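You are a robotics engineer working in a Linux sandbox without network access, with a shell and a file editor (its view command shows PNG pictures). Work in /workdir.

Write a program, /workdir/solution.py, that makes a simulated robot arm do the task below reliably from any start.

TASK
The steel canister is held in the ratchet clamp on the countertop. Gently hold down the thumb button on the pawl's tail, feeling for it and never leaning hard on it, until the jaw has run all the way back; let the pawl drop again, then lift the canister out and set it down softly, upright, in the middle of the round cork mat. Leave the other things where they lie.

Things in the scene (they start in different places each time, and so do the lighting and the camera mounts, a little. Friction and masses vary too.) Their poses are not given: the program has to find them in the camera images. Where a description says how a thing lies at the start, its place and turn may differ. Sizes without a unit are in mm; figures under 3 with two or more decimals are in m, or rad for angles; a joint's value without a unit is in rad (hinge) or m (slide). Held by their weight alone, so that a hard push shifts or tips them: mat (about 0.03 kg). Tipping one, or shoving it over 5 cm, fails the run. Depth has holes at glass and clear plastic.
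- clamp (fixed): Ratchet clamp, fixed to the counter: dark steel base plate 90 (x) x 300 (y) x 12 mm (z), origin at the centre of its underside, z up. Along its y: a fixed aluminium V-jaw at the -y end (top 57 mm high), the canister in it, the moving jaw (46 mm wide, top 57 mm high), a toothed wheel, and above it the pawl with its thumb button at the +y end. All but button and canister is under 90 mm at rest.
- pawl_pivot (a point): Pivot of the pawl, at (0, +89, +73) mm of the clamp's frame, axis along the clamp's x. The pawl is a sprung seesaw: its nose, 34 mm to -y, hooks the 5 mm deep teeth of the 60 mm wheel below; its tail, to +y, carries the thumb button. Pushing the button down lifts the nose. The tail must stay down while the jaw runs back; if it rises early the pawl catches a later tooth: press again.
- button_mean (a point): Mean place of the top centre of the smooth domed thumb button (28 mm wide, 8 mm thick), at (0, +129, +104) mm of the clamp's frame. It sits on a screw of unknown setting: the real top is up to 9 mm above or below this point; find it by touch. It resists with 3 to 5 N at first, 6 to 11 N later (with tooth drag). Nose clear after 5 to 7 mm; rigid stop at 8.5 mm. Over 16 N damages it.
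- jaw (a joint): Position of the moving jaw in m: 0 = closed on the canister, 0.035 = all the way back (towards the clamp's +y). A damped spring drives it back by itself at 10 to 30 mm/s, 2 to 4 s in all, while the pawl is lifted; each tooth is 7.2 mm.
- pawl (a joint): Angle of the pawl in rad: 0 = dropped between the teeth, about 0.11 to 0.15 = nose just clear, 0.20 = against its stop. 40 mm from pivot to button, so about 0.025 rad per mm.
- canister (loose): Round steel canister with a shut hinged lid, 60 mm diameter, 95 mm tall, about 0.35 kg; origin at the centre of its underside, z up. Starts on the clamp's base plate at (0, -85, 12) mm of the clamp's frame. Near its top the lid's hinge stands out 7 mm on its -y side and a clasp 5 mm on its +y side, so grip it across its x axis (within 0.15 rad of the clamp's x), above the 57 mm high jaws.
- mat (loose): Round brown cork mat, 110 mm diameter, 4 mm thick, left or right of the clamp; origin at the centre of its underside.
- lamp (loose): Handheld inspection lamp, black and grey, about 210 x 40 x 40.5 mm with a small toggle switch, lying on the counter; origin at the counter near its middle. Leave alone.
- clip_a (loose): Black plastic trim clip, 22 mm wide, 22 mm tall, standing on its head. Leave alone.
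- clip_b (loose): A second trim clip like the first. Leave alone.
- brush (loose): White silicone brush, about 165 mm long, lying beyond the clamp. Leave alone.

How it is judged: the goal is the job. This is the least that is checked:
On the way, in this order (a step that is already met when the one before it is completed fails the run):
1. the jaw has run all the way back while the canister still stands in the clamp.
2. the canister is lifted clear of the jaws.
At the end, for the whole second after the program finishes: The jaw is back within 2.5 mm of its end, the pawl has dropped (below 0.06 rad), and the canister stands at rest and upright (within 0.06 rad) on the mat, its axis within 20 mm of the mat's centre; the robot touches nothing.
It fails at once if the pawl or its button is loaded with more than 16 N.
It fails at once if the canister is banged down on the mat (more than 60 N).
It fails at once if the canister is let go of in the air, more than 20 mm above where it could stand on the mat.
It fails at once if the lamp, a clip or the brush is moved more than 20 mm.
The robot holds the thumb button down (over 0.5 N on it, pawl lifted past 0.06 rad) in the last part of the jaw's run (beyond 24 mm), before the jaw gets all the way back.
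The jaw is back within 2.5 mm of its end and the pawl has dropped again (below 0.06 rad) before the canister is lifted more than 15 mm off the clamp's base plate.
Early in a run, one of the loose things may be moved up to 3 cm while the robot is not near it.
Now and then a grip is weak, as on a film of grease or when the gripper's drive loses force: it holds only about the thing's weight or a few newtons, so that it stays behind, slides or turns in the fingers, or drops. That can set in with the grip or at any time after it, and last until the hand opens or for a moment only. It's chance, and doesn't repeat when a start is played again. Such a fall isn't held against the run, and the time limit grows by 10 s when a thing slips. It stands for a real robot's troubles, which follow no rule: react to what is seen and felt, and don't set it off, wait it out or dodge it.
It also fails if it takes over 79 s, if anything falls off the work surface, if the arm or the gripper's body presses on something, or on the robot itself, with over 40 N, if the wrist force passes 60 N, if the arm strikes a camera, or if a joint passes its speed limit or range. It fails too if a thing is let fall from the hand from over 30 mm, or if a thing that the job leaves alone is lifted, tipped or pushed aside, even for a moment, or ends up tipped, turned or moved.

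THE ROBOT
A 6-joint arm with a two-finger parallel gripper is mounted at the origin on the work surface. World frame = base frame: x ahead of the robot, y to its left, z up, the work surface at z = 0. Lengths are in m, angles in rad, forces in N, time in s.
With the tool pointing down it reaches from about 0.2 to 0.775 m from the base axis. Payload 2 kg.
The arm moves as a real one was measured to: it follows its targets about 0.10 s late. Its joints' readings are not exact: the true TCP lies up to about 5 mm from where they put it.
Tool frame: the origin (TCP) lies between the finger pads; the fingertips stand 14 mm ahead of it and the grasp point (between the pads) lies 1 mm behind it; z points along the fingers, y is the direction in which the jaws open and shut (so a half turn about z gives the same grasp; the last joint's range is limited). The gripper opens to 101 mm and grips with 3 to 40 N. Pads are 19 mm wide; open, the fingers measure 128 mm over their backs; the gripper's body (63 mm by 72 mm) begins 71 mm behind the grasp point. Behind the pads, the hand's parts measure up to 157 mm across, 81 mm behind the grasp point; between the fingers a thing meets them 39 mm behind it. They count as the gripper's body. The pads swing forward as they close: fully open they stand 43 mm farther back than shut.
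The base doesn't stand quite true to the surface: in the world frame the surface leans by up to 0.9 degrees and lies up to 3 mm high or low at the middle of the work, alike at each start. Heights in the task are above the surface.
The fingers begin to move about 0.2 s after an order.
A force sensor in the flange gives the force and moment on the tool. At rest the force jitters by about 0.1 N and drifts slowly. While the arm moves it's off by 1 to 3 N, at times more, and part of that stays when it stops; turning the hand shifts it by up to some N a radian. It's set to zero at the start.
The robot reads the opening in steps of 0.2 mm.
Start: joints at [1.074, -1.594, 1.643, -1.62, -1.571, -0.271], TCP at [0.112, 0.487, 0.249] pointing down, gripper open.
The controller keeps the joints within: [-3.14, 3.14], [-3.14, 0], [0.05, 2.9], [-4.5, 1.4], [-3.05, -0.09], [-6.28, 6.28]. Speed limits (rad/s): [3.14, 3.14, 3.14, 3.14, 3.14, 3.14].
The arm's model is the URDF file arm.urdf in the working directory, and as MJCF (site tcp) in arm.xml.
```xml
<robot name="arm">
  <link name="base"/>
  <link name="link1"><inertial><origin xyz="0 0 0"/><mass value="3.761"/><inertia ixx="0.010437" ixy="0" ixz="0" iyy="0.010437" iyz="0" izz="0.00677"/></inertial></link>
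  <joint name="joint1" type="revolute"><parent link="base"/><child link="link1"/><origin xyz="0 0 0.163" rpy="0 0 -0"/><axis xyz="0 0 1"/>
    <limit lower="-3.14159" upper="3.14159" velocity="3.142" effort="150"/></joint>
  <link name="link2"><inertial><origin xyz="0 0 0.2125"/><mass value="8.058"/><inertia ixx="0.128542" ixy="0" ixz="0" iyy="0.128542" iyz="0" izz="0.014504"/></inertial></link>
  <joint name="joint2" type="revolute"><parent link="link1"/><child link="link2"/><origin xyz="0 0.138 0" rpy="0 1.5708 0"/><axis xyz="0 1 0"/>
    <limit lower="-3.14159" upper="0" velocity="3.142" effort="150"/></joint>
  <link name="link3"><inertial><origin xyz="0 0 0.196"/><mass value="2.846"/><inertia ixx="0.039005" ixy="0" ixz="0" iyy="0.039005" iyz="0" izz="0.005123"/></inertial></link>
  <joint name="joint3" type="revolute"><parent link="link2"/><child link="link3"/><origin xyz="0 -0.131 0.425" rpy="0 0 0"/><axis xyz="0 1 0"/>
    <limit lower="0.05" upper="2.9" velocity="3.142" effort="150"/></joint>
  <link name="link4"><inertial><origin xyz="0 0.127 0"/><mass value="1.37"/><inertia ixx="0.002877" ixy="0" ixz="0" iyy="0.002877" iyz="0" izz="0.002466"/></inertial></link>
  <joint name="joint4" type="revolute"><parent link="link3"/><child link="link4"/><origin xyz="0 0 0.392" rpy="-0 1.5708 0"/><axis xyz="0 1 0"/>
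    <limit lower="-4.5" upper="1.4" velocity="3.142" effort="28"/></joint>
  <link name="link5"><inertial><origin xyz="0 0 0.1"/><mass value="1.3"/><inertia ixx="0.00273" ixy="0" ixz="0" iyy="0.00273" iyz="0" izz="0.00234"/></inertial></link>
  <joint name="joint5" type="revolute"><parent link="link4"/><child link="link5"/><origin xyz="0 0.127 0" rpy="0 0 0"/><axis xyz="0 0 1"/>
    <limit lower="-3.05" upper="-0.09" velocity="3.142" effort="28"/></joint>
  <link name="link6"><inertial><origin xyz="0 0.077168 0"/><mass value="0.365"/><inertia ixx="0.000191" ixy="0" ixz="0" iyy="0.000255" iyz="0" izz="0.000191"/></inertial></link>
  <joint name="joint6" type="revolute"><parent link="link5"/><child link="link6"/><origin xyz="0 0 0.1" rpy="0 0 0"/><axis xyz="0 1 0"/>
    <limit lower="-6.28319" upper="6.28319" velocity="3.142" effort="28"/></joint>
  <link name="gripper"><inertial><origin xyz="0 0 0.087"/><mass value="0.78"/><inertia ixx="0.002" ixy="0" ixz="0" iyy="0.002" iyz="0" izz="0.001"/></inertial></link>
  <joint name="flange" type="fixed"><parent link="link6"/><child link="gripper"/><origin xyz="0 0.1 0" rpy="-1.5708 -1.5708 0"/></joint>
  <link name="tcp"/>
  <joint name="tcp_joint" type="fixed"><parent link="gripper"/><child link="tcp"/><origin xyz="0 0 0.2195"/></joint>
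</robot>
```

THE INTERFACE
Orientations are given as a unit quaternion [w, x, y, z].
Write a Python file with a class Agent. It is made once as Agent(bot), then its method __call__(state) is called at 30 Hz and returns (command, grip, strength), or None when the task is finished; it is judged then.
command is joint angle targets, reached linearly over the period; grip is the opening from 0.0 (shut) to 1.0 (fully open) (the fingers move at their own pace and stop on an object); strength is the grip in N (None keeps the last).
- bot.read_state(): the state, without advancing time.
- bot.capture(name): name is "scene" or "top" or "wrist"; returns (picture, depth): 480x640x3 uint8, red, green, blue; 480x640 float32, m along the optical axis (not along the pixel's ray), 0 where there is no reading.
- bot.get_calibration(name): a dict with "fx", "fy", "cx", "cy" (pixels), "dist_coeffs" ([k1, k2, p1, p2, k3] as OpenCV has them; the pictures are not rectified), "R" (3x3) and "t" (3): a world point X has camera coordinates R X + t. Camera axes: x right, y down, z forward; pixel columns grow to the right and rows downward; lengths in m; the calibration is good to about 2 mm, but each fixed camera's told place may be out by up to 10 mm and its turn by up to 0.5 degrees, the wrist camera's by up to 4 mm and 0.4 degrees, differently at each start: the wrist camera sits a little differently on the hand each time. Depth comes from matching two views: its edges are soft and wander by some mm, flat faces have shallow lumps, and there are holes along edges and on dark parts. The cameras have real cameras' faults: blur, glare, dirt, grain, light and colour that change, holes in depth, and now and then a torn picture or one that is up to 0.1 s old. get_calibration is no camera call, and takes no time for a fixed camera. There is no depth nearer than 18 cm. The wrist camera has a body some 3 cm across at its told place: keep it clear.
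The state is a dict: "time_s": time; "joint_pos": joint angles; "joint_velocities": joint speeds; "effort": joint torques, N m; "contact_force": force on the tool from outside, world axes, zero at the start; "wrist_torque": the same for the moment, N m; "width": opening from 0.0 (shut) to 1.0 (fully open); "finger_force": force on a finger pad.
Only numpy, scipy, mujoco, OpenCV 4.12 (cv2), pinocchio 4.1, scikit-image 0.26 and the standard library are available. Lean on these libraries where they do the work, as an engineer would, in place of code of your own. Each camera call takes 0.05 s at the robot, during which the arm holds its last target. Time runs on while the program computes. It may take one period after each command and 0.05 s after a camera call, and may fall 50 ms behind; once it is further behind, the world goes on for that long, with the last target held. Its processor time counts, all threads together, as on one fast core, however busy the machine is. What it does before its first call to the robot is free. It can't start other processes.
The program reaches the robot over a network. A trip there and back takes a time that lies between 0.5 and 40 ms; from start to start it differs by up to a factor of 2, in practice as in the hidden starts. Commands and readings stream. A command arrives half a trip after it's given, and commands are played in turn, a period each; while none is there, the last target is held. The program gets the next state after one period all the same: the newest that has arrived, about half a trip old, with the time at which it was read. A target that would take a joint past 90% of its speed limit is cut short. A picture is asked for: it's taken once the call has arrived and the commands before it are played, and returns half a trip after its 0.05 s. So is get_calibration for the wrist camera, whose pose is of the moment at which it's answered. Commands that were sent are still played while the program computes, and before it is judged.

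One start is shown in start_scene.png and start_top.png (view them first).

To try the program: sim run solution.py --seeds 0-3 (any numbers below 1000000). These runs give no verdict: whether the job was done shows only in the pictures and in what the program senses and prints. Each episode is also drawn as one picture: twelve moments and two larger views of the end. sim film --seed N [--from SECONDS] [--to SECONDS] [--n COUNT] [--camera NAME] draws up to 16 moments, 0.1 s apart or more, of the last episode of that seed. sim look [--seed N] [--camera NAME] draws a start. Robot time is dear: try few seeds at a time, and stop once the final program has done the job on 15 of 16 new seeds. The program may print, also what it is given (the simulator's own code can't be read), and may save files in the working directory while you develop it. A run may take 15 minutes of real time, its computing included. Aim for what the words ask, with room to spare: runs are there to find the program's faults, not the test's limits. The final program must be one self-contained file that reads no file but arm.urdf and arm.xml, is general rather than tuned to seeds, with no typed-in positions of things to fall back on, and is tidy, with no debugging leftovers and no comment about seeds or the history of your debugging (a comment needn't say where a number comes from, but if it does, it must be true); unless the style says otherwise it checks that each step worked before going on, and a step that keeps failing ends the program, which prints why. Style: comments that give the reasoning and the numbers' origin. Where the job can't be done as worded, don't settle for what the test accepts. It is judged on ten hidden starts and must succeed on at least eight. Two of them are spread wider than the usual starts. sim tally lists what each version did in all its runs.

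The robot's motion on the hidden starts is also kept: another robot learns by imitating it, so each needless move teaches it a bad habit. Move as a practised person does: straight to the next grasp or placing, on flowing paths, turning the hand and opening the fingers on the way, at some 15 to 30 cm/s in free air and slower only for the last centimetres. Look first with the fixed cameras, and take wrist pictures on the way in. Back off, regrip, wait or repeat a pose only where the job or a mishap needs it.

View /workdir/start_scene.png

View /workdir/start_top.png

```bash
cd /workdir; ls -la; cat arm.xml; sim --help; sim run --help; sim look --help; sim film --help; nproc
```

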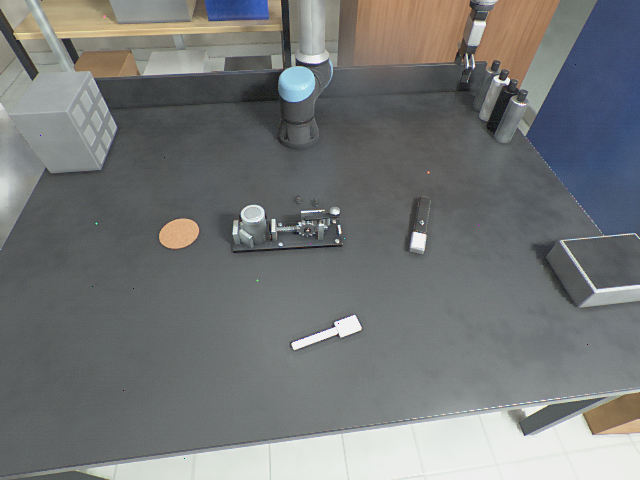

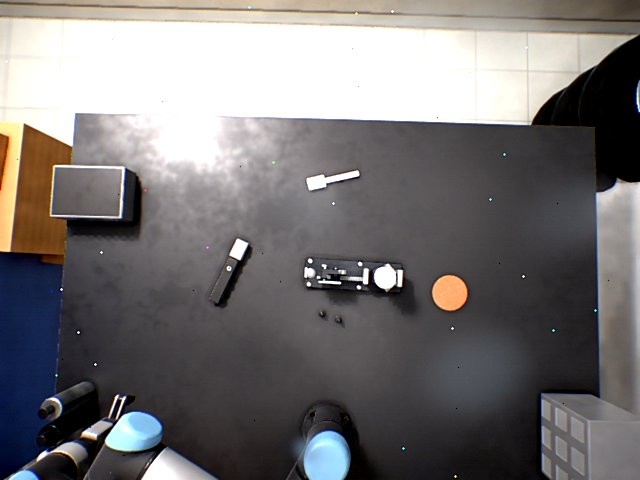

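```text
total 752
drwxr-xr-x  3 agent agent   4096 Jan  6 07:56 .
drwxr-xr-x 23 root  root    4096 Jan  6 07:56 ..
-rw-r--r--  1 agent agent   2854 Jan  1  1970 arm.urdf
-rw-r--r--  1 agent agent   1909 Jan  1  1970 arm.xml
drwxr-xr-x  2 agent agent   4096 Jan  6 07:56 pics
-rw-r--r--  1 agent agent 441075 Jan  1  1970 start_scene.png
-rw-r--r--  1 agent agent 303592 Jan  1  1970 start_top.png
<mujoco model="arm">
  <compiler angle="radian" eulerseq="XYZ"/>
  <worldbody>
    <body name="link1" pos="0 0 0.163" euler="0 0 -0">
      <joint name="joint1" axis="0 0 1" range="-3.14159 3.14159" armature="2.91"/>
      <inertial pos="0 0 0" mass="3.761" fullinertia="0.010437 0.010437 0.00677 0 0 0"/>
      <body name="link2" pos="0 0.138 0" euler="0 1.5708 0">
        <joint name="joint2" axis="0 1 0" range="-3.14159 0" armature="2.91"/>
        <inertial pos="0 0 0.2125" mass="8.058" fullinertia="0.128542 0.128542 0.014504 0 0 0"/>
        <body name="link3" pos="0 -0.131 0.425" euler="0 0 0">
          <joint name="joint3" axis="0 1 0" range="0.05 2.9" armature="2.58"/>
          <inertial pos="0 0 0.196" mass="2.846" fullinertia="0.039005 0.039005 0.005123 0 0 0"/>
          <body name="link4" pos="0 0 0.392" euler="-0 1.5708 0">
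            <joint name="joint4" axis="0 1 0" range="-4.5 1.4" armature="0.302"/>
            <inertial pos="0 0.127 0" mass="1.37" fullinertia="0.002877 0.002877 0.002466 0 0 0"/>
            <body name="link5" pos="0 0.127 0" euler="0 0 0">
              <joint name="joint5" axis="0 0 1" range="-3.05 -0.09" armature="0.297"/>
              <inertial pos="0 0 0.1" mass="1.3" fullinertia="0.00273 0.00273 0.00234 0 0 0"/>
              <body name="link6" pos="0 0 0.1" euler="0 0 0">
                <joint name="joint6" axis="0 1 0" range="-6.28319 6.28319" armature="0.292"/>
                <inertial pos="0 0.077168 0" mass="0.365" fullinertia="0.000191 0.000255 0.000191 0 0 0"/>
                <body name="gripper" pos="0 0.1 0" euler="-1.5708 -1.5708 0">
                  <inertial pos="0 0 0.087" mass="0.78" diaginertia="0.002 0.002 0.001"/>
                  <site name="tcp" pos="0 0 0.2195"/>
                </body>
              </body>
            </body>
          </body>
        </body>
      </body>
    </body>
  </worldbody>
</mujoco>usage: sim [-h] {run,look,film,tally} ...

positional arguments:
  {run,look,film,tally}

options:
  -h, --help            show this help message and exit
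usage: sim run [-h] [--seeds SEEDS] [--film] program

positional arguments:
  program

options:
  -h, --help     show this help message and exit
  --seeds SEEDS
  --film
usage: sim look [-h] [--seed SEED] [--camera CAMERA]

options:
  -h, --help       show this help message and exit
  --seed SEED
  --camera CAMERA
usage: sim film [-h] [--seed SEED] [--from START] [--to STOP] [--n N]
                [--camera CAMERA]

options:
  -h, --help       show this help message and exit
  --seed SEED
  --from START
  --to STOP
  --n N
  --camera CAMERA
4
```

```bash
cd /workdir; mkdir -p data; cat > probe0.py <<'E'
import numpy as np, pickle, os, time
class Agent:
    def __init__(s,bot): s.bot=bot
    def __call__(s,st):
        d={'state':st}
        for n in ['top','scene','wrist']:
            d[n]=[s.bot.capture(n) for _ in range(2)]; d[n+'_cal']=s.bot.get_calibration(n)
        i=len([f for f in os.listdir('data') if f.startswith('p0_')])
        pickle.dump(d,open('data/p0_%d.pkl'%i,'wb'))
        print(i,st,[d[n+'_cal'] for n in ['top','scene','wrist']] if i==0 else '')
        return None
E
sim run probe0.py --seeds 0-5; ls data pics; for s in 1 2 3; do sim look --seed $s --camera top; done
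```

```text
seed 0: ran (1.66 s)
  peaks (forces smoothed over 0.04 s; joint_speed as a share of its limit): {'wrist_N': 0.02, 'joint_speed': 0.0}
  printed:
    3 {'time_s': 0.0, 'joint_pos': array([ 1.073688, -1.593912,  1.643436, -1.620288, -1.5708  , -0.271344]), 'joint_velocities': array([ 0.00069838, -0.00039098, -0.00181388, -0.00097969, -0.00106225,
           -0.00029894]), 'effort': array([ 1.18684994e-01, -2.17795698e+01, -2.24920513e+01, -2.42568417e+00,
           -1.09963190e-02,  1.32015262e-02]), 'contact_force': array([0., 0., 0.]), 'wrist_torque': array([-7.52444737e-05, -1.05871378e-03,  6.40426978e-04]), 'finger_force': 0.0, 'width': 1.0005753968253968} 
seed 1: ran (1.66 s)
  peaks (forces smoothed over 0.04 s; joint_speed as a share of its limit): {'wrist_N': 0.02, 'joint_speed': 0.0}
  printed:
    1 {'time_s': 0.0, 'joint_pos': array([ 1.0737  , -1.593888,  1.6434  , -1.620312, -1.570788, -0.271284]), 'joint_velocities': array([-0.00038767,  0.0003746 , -0.00158224, -0.00039142,  0.00195986,
            0.0010714 ]), 'effort': array([  0.12585694, -21.82293856, -22.47568242,  -2.42077261,
             0.02555034,   0.03077084]), 'contact_force': array([0., 0., 0.]), 'wrist_torque': array([0.0122711 , 0.00818026, 0.00462388]), 'finger_force': 0.0, 'width': 1.0005753968253968} 
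seed 2: ran (1.65 s)
  peaks (forces smoothed over 0.04 s; joint_speed as a share of its limit): {'wrist_N': 0.02, 'joint_speed': 0.0}
  printed:
    2 {'time_s': 0.0, 'joint_pos': array([ 1.073736, -1.593888,  1.643412, -1.6203  , -1.570812, -0.271272]), 'joint_velocities': array([-0.00058351, -0.00060594,  0.00075758,  0.00024058,  0.00119888,
           -0.00145374]), 'effort': array([ 1.18803805e-01, -2.18520915e+01, -2.24933438e+01, -2.42634349e+00,
           -7.99534792e-03, -2.38510429e-02]), 'contact_force': array([0., 0., 0.]), 'wrist_torque': array([-0.00018838,  0.00178272,  0.00134434]), 'finger_force': 0.0, 'width': 1.0005753968253968} 
seed 3: ran (1.65 s)
  peaks (forces smoothed over 0.04 s; joint_speed as a share of its limit): {'wrist_N': 0.02, 'joint_speed': 0.0}
  printed:
    0 {'time_s': 0.0, 'joint_pos': array([ 1.073712, -1.593888,  1.6434  , -1.6203  , -1.570764, -0.271296]), 'joint_velocities': array([-8.42151917e-04,  8.82443603e-04, -6.92604813e-05,  5.53208424e-04,
           -6.29878015e-05, -1.08493043e-03]), 'effort': array([ 9.11229972e-02, -2.19010714e+01, -2.25007946e+01, -2.38923910e+00,
            7.61133785e-03, -4.77043040e-03]), 'contact_force': array([0., 0., 0.]), 'wrist_torque': array([-0.00966035,  0.00151308,  0.00736433]), 'finger_force': 0.0, 'width': 1.0005753968253968} [{'fx': 391.97, 'fy': 391.51, 'cx': 324.31, 'cy': 243.04, 'dist_coeffs': array([-5.293e-02,  5.821e-02,  7.000e-05,  2.400e-04, -1.911e-02]), 'R': array([[ 0.02357523, -0.9995524 , -0.01841785],
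           [-0.99825093, -0.02253746, -0.05465481],
           [ 0.05421526,  0.01967414, -0.99833543]]), 't': array([0.0308542 , 0.54889875, 1.22329759])}, {'fx': 366.35, 'fy': 366.46, 'cx': 321.98, 'cy': 233.03, 'dist_coeffs': array([-0.0326 ,  0.03686, -0.00016, -0.00024, -0.01284]), 'R': array([[ 0.1707835 ,  0.98529044,  0.00597813],
           [ 0.78249292, -0.13193984, -0.60852009],
           [-0.59878028,  0.10860304, -0.79351595]]), 't': array([-0.11780678, -0.39652822,  1.31261296])}, {'fx': 392.96, 'fy': 391.87, 'cx': 312.03, 'cy': 242.01, 'dist_coeffs': array([-0.05149,  0.05464, -0.00058,  0.00043, -0.01781]), 'R': array([[ 9.74835434e-01, -2.22925003e-01,  5.65081282e-04],
           [-2.01562539e-01, -8.80330391e-01,  4.29407669e-01],
           [-9.52282475e-02, -4.18715711e-01, -9.03110588e-01]]), 't': array([-0.02106556,  0.36663075,  0.62632723])}]
seed 4: ran (1.67 s)
  peaks (forces smoothed over 0.04 s; joint_speed as a share of its limit): {'wrist_N': 0.02, 'joint_speed': 0.0}
  printed:
    4 {'time_s': 0.0, 'joint_pos': array([ 1.073712, -1.593888,  1.643412, -1.620276, -1.570788, -0.271296]), 'joint_velocities': array([-2.58613911e-04,  4.69649689e-04, -6.87841293e-04, -1.02708250e-03,
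           -4.77600049e-04,  7.46404518e-05]), 'effort': array([ 1.13036034e-01, -2.18777524e+01, -2.25009428e+01, -2.41322808e+00,
           -3.75727414e-02, -1.81257688e-02]), 'contact_force': array([0., 0., 0.]), 'wrist_torque': array([ 0.00171367, -0.00320513,  0.01499846]), 'finger_force': 0.0, 'width': 1.0005753968253968} 
seed 5: ran (1.66 s)
  peaks (forces smoothed over 0.04 s; joint_speed as a share of its limit): {'wrist_N': 0.02, 'joint_speed': 0.0}
  printed:
    5 {'time_s': 0.0, 'joint_pos': array([ 1.073712, -1.593912,  1.6434  , -1.620324, -1.570788, -0.271332]), 'joint_velocities': array([ 0.00033978,  0.00175523, -0.0010068 , -0.00172779,  0.0007313 ,
           -0.00032363]), 'effort': array([ 1.16307408e-01, -2.19383679e+01, -2.25340689e+01, -2.39798456e+00,
           -4.64493032e-02,  1.53698311e-02]), 'contact_force': array([0., 0., 0.]), 'wrist_torque': array([-0.01443438, -0.00507673, -0.00123145]), 'finger_force': 0.0, 'width': 1.0005753968253968} 
6 run
data:
p0_0.pkl
p0_1.pkl
p0_2.pkl
p0_3.pkl
p0_4.pkl
p0_5.pkl

pics:
picture: /workdir/pics/look_1.png
picture: /workdir/pics/look_2.png
picture: /workdir/pics/look_3.png
```

```bash
cd /workdir; cat > v0.py <<'E'
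import pickle,cv2,numpy as np
D=[pickle.load(open(f'data/p0_{i}.pkl','rb')) for i in range(6)]
for n in ['top','scene']:
    im=np.vstack([np.hstack([d[n][0][0] for d in D[:3]]),np.hstack([d[n][0][0] for d in D[3:]])])
    cv2.imwrite(f'pics/all_{n}.png',im[...,::-1])
def cloud(dep,c):
    K=np.array([[c['fx'],0,c['cx']],[0,c['fy'],c['cy']],[0,0,1]])
    u,v=np.meshgrid(np.arange(640.),np.arange(480.))
    p=cv2.undistortPoints(np.stack([u,v],-1).reshape(-1,1,2),K,c['dist_coeffs']).reshape(480,640,2)
    P=np.dstack([p*dep[...,None],dep]); return (P-c['t'])@c['R']
rows=[]
for d in D:
    r=[]
    for n in ['top','scene']:
        c=d[n+'_cal'];P=cloud(d[n][0][1],c)
        X=c['R']@[.47,0,0]+c['t'];u=int(c['fx']*X[0]/X[2]+c['cx']);v=int(c['fy']*X[1]/X[2]+c['cy'])
        z=cv2.applyColorMap(np.clip((P[...,2]+.02)/.14*255,0,255).astype('u1'),cv2.COLORMAP_TURBO);z[d[n][0][1]==0]=0
        for a in (d[n][0][0][...,::-1],z): r.append(cv2.resize(a[v-50:v+50,u-110:u+110],None,fx=2.2,fy=2.2,interpolation=cv2.INTER_NEAREST))
    rows.append(np.hstack(r))
cv2.imwrite('pics/z.png',np.vstack(rows))
cv2.imwrite('pics/w.png',D[0]['wrist'][0][0][...,::-1])
E
python3 v0.py
```

View /workdir/pics/all_top.png

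View /workdir/pics/z.png

View /workdir/pics/w.png

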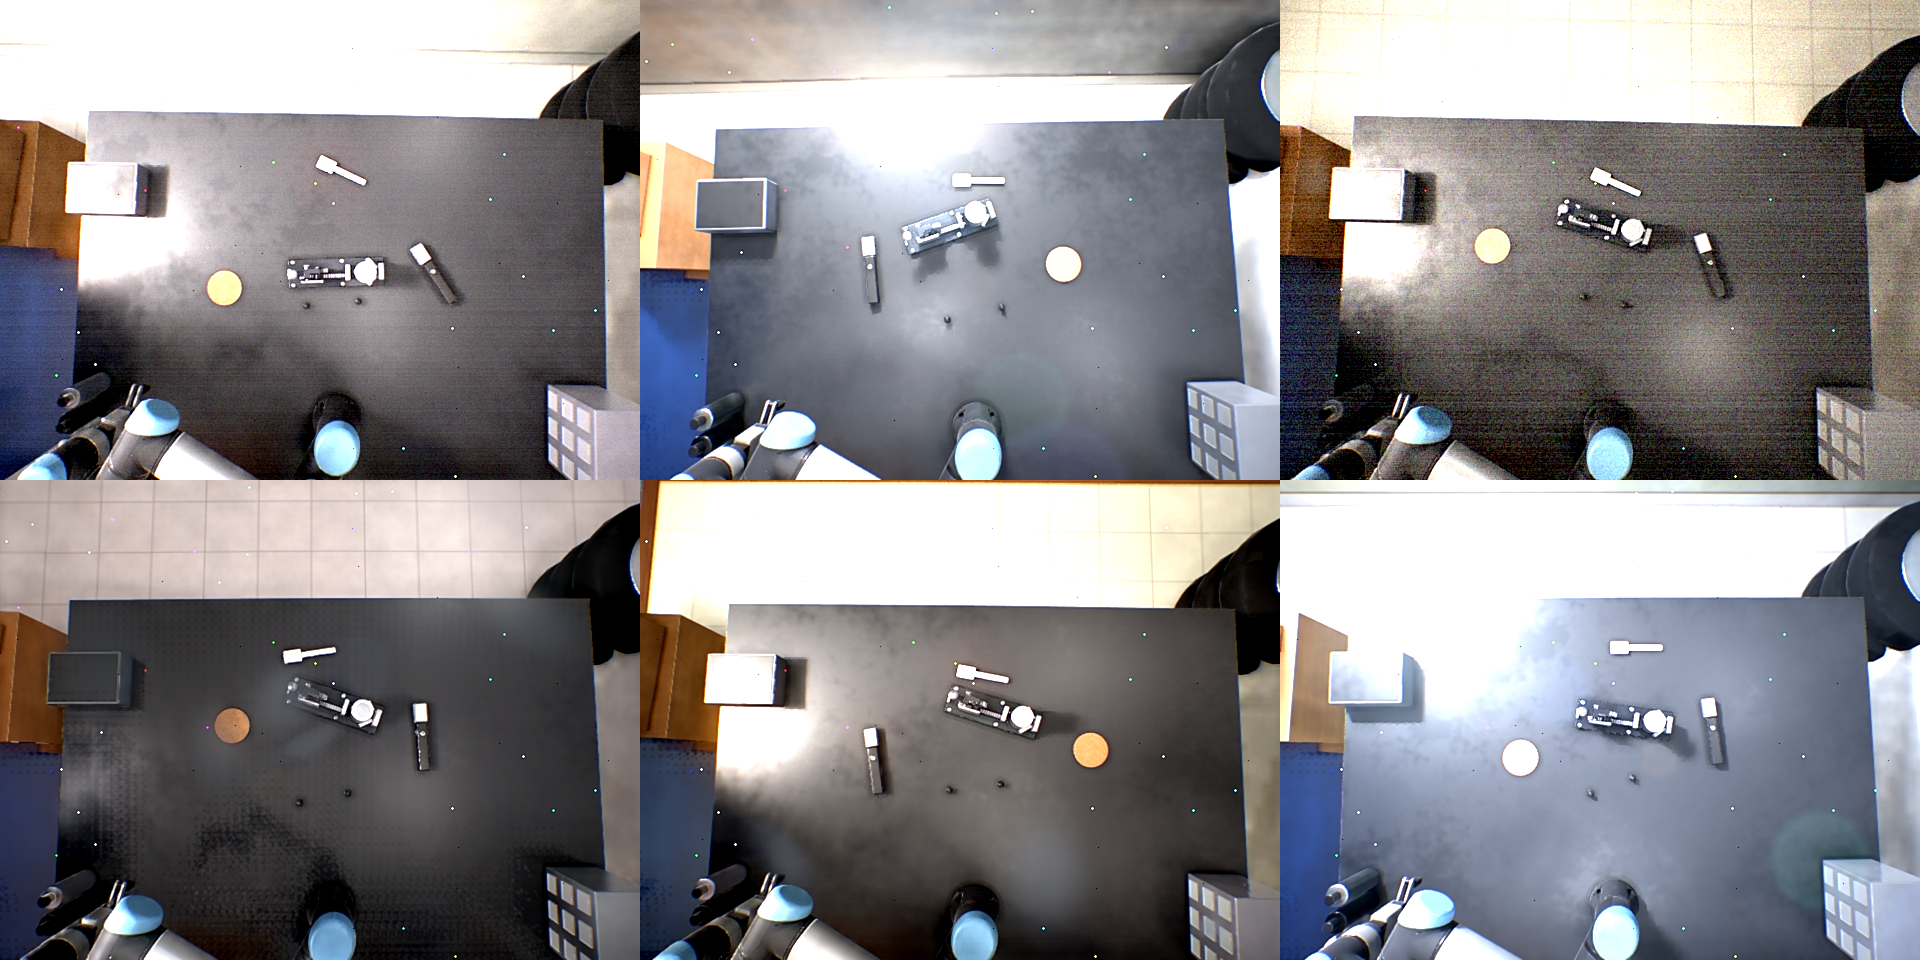

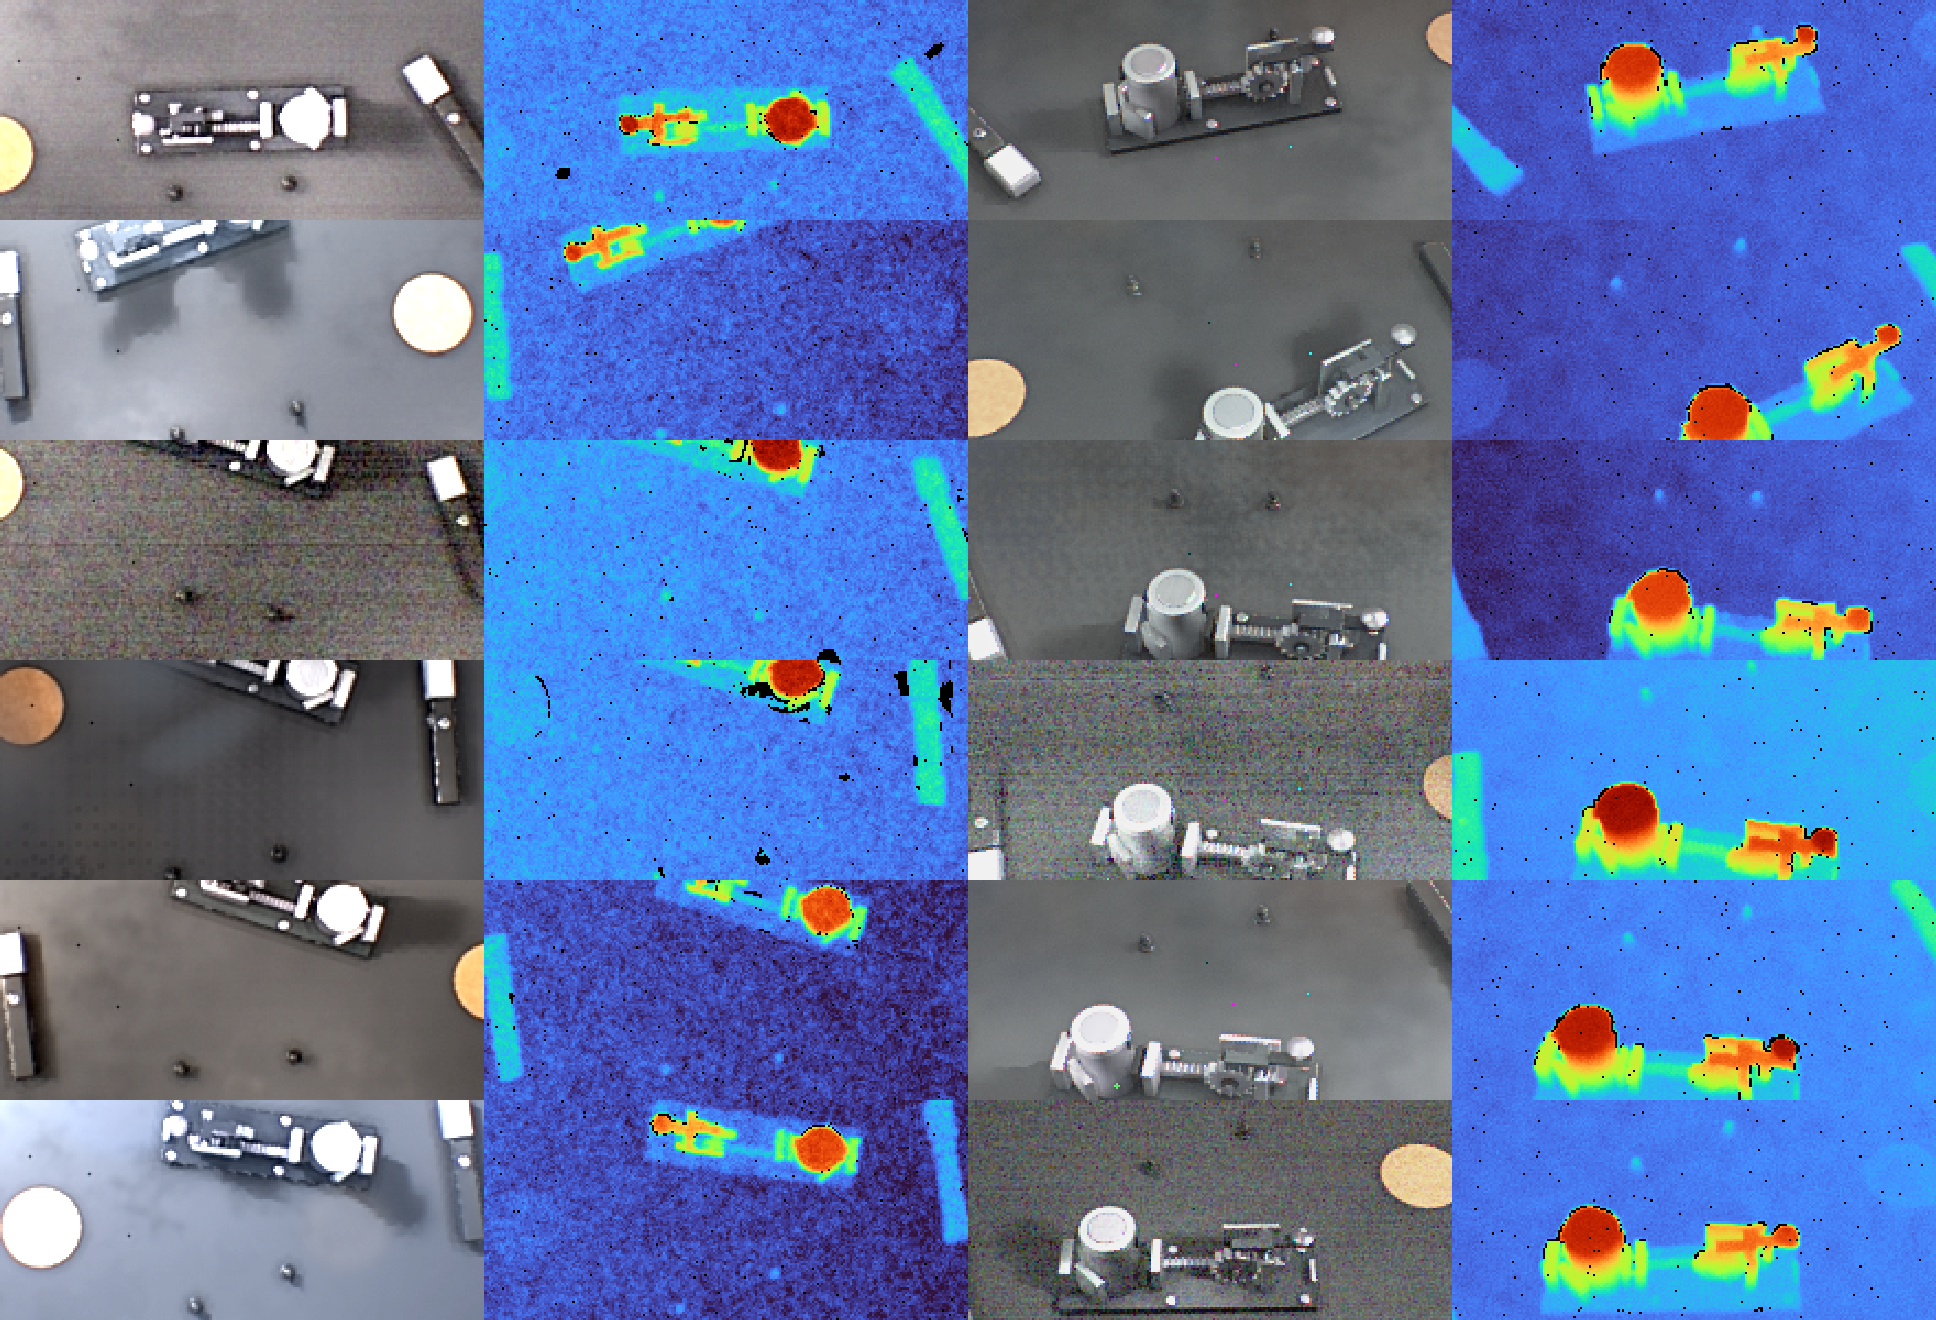

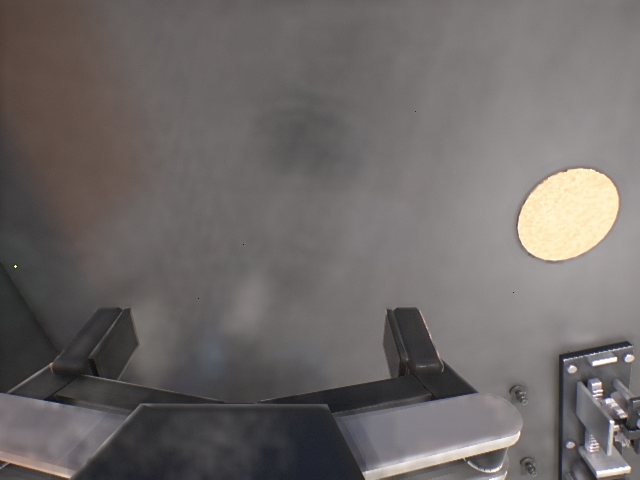

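```bash
cd /workdir; cat > common.py <<'E'
import numpy as np, cv2, mujoco, pickle, os
from scipy.spatial.transform import Rotation as Rot
M=mujoco.MjModel.from_xml_path('arm.xml'); Dd=mujoco.MjData(M)
def fk(q):
    Dd.qpos[:]=q; mujoco.mj_kinematics(M,Dd); return Dd.site_xpos[0].copy(),Dd.site_xmat[0].reshape(3,3).copy()
def ik(p,R,q):
    q=np.array(q); J=np.zeros((6,6))
    for _ in range(20):
        a,b=fk(q); e=np.r_[p-a,Rot.from_matrix(R@b.T).as_rotvec()]
        if np.abs(e).max()<1e-6: break
        mujoco.mj_comPos(M,Dd); mujoco.mj_jacSite(M,Dd,J[:3],J[3:],0); q+=np.linalg.solve(J,e)
    return q
_r={}
def cloud(dep,c):
    k=(c['fx'],c['cx'])
    if k not in _r:
        K=np.array([[c['fx'],0,c['cx']],[0,c['fy'],c['cy']],[0,0,1]])
        u,v=np.meshgrid(np.arange(640.),np.arange(480.))
        _r[k]=cv2.undistortPoints(np.stack([u,v],-1).reshape(-1,1,2),K,c['dist_coeffs']).reshape(480,640,2)
    P=np.dstack([_r[k]*dep[...,None],dep]); return (P-c['t'])@c['R']
def coarse(dep,c):
    P=cloud(dep,c); m=(dep>0)&(P[...,0]>.28)&(P[...,0]<.8)&(abs(P[...,1])<.4); Q=P[m]
    A=np.c_[Q[:,:2],np.ones(len(Q))]; k=abs(Q[:,2]-np.median(Q[:,2]))<.015
    for _ in range(3):
        w=np.linalg.lstsq(A[k][::5],Q[k][::5,2],rcond=None)[0]; h=Q[:,2]-A@w; k=abs(h)<.006
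    T=Q[(h>.092)&(h<.13)]; c0=np.median(T[:,:2],0)
    for _ in range(3): c0=T[np.linalg.norm(T[:,:2]-c0,axis=1)<.04,:2].mean(0)
    d=np.linalg.norm(Q[:,:2]-c0,axis=1); b=Q[(d>.205)&(d<.24)&(h>.085)&(h<.13),:2].mean(0)
    return c0,b,w
E
cat > t1.py <<'E'
from common import *
for i in range(6):
    d=pickle.load(open(f'data/p0_{i}.pkl','rb'))
    for n in ['top','scene']:
        c,b,w=coarse(d[n][0][1],d[n+'_cal']); print(i,n,c.round(4),b.round(4),np.linalg.norm(b-c).round(4),np.arctan2(*(b-c)[::-1]).round(3),w.round(4),round(w@[.5,0,1],4), (-d[n+'_cal']['R'].T@d[n+'_cal']['t']).round(3))
    p,R=fk(d['state']['joint_pos']); c=d['wrist_cal']; print((R.T@(-c['R'].T@c['t']-p)).round(4),(c['R']@R).round(3).tolist())
print(R)
E
python3 t1.py
cat common.py > probe1.py; cat >> probe1.py <<'E'
class Agent:
    def __init__(s,bot): s.bot=bot; s.g=s.run(); s.log=[]; s.pics=[]; s.grip=1.; s.tag=''
    def __call__(s,st):
        s.st=st
        try: next(s.g)
        except StopIteration:
            pickle.dump((s.log,s.pics),open('data/p1_%d.pkl'%(1000*s.c[0]),'wb')); return None
        s.log.append((s.tag,st,s.q.copy())); return s.q,s.grip,40.
    def cap(s,n,tag=''):
        im,d=s.bot.capture(n); c=s.bot.get_calibration(n); s.pics.append((n,tag,im,d,c,s.bot.read_state())); return d,c
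    def move(s,p,R,T):
        p0,R0=fk(s.q); rv=Rot.from_matrix(R@R0.T).as_rotvec(); n=int(T*30)
        for i in range(1,n+1):
            u=i/n; u=u**3*(10-15*u+6*u*u); s.q=ik(p0+u*(p-p0),Rot.from_rotvec(u*rv).as_matrix()@R0,s.q); yield
    def wait(s,T):
        for _ in range(int(T*30)): yield
    def run(s):
        s.q=np.array(s.st['joint_pos']); p0,R0=fk(s.q)
        c,b,w=coarse(*s.cap('top')); c2,b2,w2=coarse(*s.cap('scene')); s.cap('wrist','start'); s.c=c
        c=(c+c2)/2;b=(b+b2)/2
        ey=np.r_[b-c,0];ey/=np.linalg.norm(ey); x=ey*np.sign(ey@R0[:,0]); z=np.array([0,0,-1.]); R=np.c_[x,np.cross(z,x),z]
        B=np.r_[b,0]; s.grip=0.
        yield from s.move(B+ey*.09+[0,0,.2],R,2.); yield from s.wait(.3); s.cap('wrist','far')
        yield from s.move(B+ey*.04+[0,0,.16],R,.8); yield from s.wait(.3); s.cap('wrist','mid')
        yield from s.move(B+[0,0,.145],R,.8); yield from s.wait(.4)
        for n in ['wrist','scene','top']: s.cap(n,'hover')
        s.tag='tare'; F=[]
        for _ in range(10): yield; F.append(s.st['contact_force'])
        f0=np.mean(F,0); p=fk(s.q)[0]; s.tag='feel'
        while s.st['contact_force'][2]-f0[2]<2 and p[2]>.1:
            p[2]-=.008/30; s.q=ik(p,R,s.q); yield
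        s.tag='press'; z0=p[2]
        while s.st['contact_force'][2]-f0[2]<12 and p[2]>z0-.009:
            p+=(ey*.65+z)*.002/30; s.q=ik(p,R,s.q); yield
        p[2]+=.0004; s.q=ik(p,R,s.q)
        s.tag='hold'
        for i in range(10):
            yield from s.wait(.25); s.cap('scene','hold')
        s.cap('wrist','hold'); s.cap('top','hold')
        s.tag='up'
        yield from s.move(B+[0,0,.16],R,1.5); s.grip=1.; C=np.r_[c,0]
        yield from s.move(C+ey*.1+[0,0,.15],R,1.); yield from s.wait(.5); s.cap('wrist','c_far')
        yield from s.move(C+[0,0,.13],R,1.); yield from s.wait(.3)
        for n in ['wrist','scene','top']: s.cap(n,'c_hover')
        yield from s.move(C+[0,0,.2],R,.8)
        for g in [.8,.6,.4]:
            s.grip=g; yield from s.wait(.7); s.cap('wrist','g%.1f'%g)
E
sim run probe1.py --seeds 0-1
```

```text
0 top [ 0.4624 -0.0801] [0.4507 0.1339] 0.2144 1.625 [-0.0001  0.0066  0.0027] 0.0027 [0.481 0.019 1.252]
0 scene [ 0.4705 -0.0739] [0.4515 0.1388] 0.2136 1.66 [ 0.0034  0.0093 -0.0071] -0.0054 [ 1.116 -0.079  0.801]
[ 0.1001  0.0203 -0.1592] [[0.001, 1.0, -0.001], [-0.903, 0.001, -0.429], [-0.429, 0.001, 0.903]]
1 top [0.6446 0.0037] [0.58   0.2072] 0.2135 1.878 [-0.0002  0.0193 -0.0051] -0.0052 [0.453 0.021 1.242]
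1 scene [ 0.6631 -0.0102] [0.5939 0.1931] 0.2147 1.899 [ 0.0032  0.0162 -0.0078] -0.0061 [ 1.102 -0.094  0.775]
[ 0.1001  0.0203 -0.1592] [[0.001, 1.0, -0.001], [-0.903, 0.001, -0.429], [-0.429, 0.001, 0.903]]
2 top [ 0.6095 -0.0598] [0.6697 0.1457] 0.2142 1.286 [0.006  0.0133 0.0022] 0.0052 [0.468 0.036 1.252]
2 scene [ 0.6027 -0.0542] [0.66   0.1522] 0.2142 1.3 [ 0.0021  0.0208 -0.01  ] -0.0089 [ 1.116 -0.064  0.8  ]
[ 0.1001  0.0203 -0.1593] [[0.001, 1.0, -0.001], [-0.903, 0.001, -0.429], [-0.429, 0.001, 0.903]]
3 top [ 0.599  -0.0895] [0.6731 0.1126] 0.2152 1.22 [0.0001 0.0142 0.0036] 0.0036 [0.476 0.009 1.224]
3 scene [ 0.5971 -0.0919] [0.6656 0.1105] 0.2137 1.244 [-0.004   0.0185  0.0108] 0.0088 [ 1.098 -0.074  0.818]
[ 0.1001  0.0203 -0.1592] [[0.001, 1.0, -0.001], [-0.903, 0.001, -0.429], [-0.429, 0.001, 0.903]]
4 top [ 0.5817 -0.1301] [0.647  0.0746] 0.2149 1.262 [-0.0015  0.0121 -0.0095] -0.0102 [0.455 0.007 1.243]
4 scene [ 0.5911 -0.131 ] [0.6497 0.0743] 0.2135 1.293 [-0.0031  0.0124  0.005 ] 0.0034 [ 1.114 -0.055  0.804]
[ 0.1001  0.0203 -0.1593] [[0.001, 1.0, -0.001], [-0.903, 0.001, -0.429], [-0.429, 0.001, 0.903]]
5 top [ 0.5521 -0.1225] [0.5913 0.0881] 0.2142 1.387 [ 0.001   0.0129 -0.011 ] -0.0105 [0.465 0.031 1.233]
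5 scene [ 0.5656 -0.1277] [0.5938 0.0841] 0.2137 1.438 [-0.0024  0.0091  0.0027] 0.0015 [ 1.106 -0.083  0.802]
[ 0.1001  0.0203 -0.1592] [[0.001, 1.0, -0.001], [-0.903, 0.001, -0.429], [-0.429, 0.001, 0.903]]
[[ 2.23836082e-01  9.74626805e-01  1.16764549e-05]
 [ 9.74626804e-01 -2.23836083e-01  3.15630580e-05]
 [ 3.33758143e-05  4.31523471e-06 -9.99999999e-01]]
seed 0: ran (25.93 s, 0.11 s of it while the program computed)
  peaks (forces smoothed over 0.04 s; joint_speed as a share of its limit): {'wrist_N': 11.96, 'joint_speed': 0.34}
seed 1: ran (25.87 s, 0.13 s of it while the program computed)
  peaks (forces smoothed over 0.04 s; joint_speed as a share of its limit): {'wrist_N': 10.38, 'joint_speed': 0.42}
seed 0 drawn, picture: /workdir/pics/film_8_0.png
seed 1 drawn, picture: /workdir/pics/film_8_1.png
2 run
```

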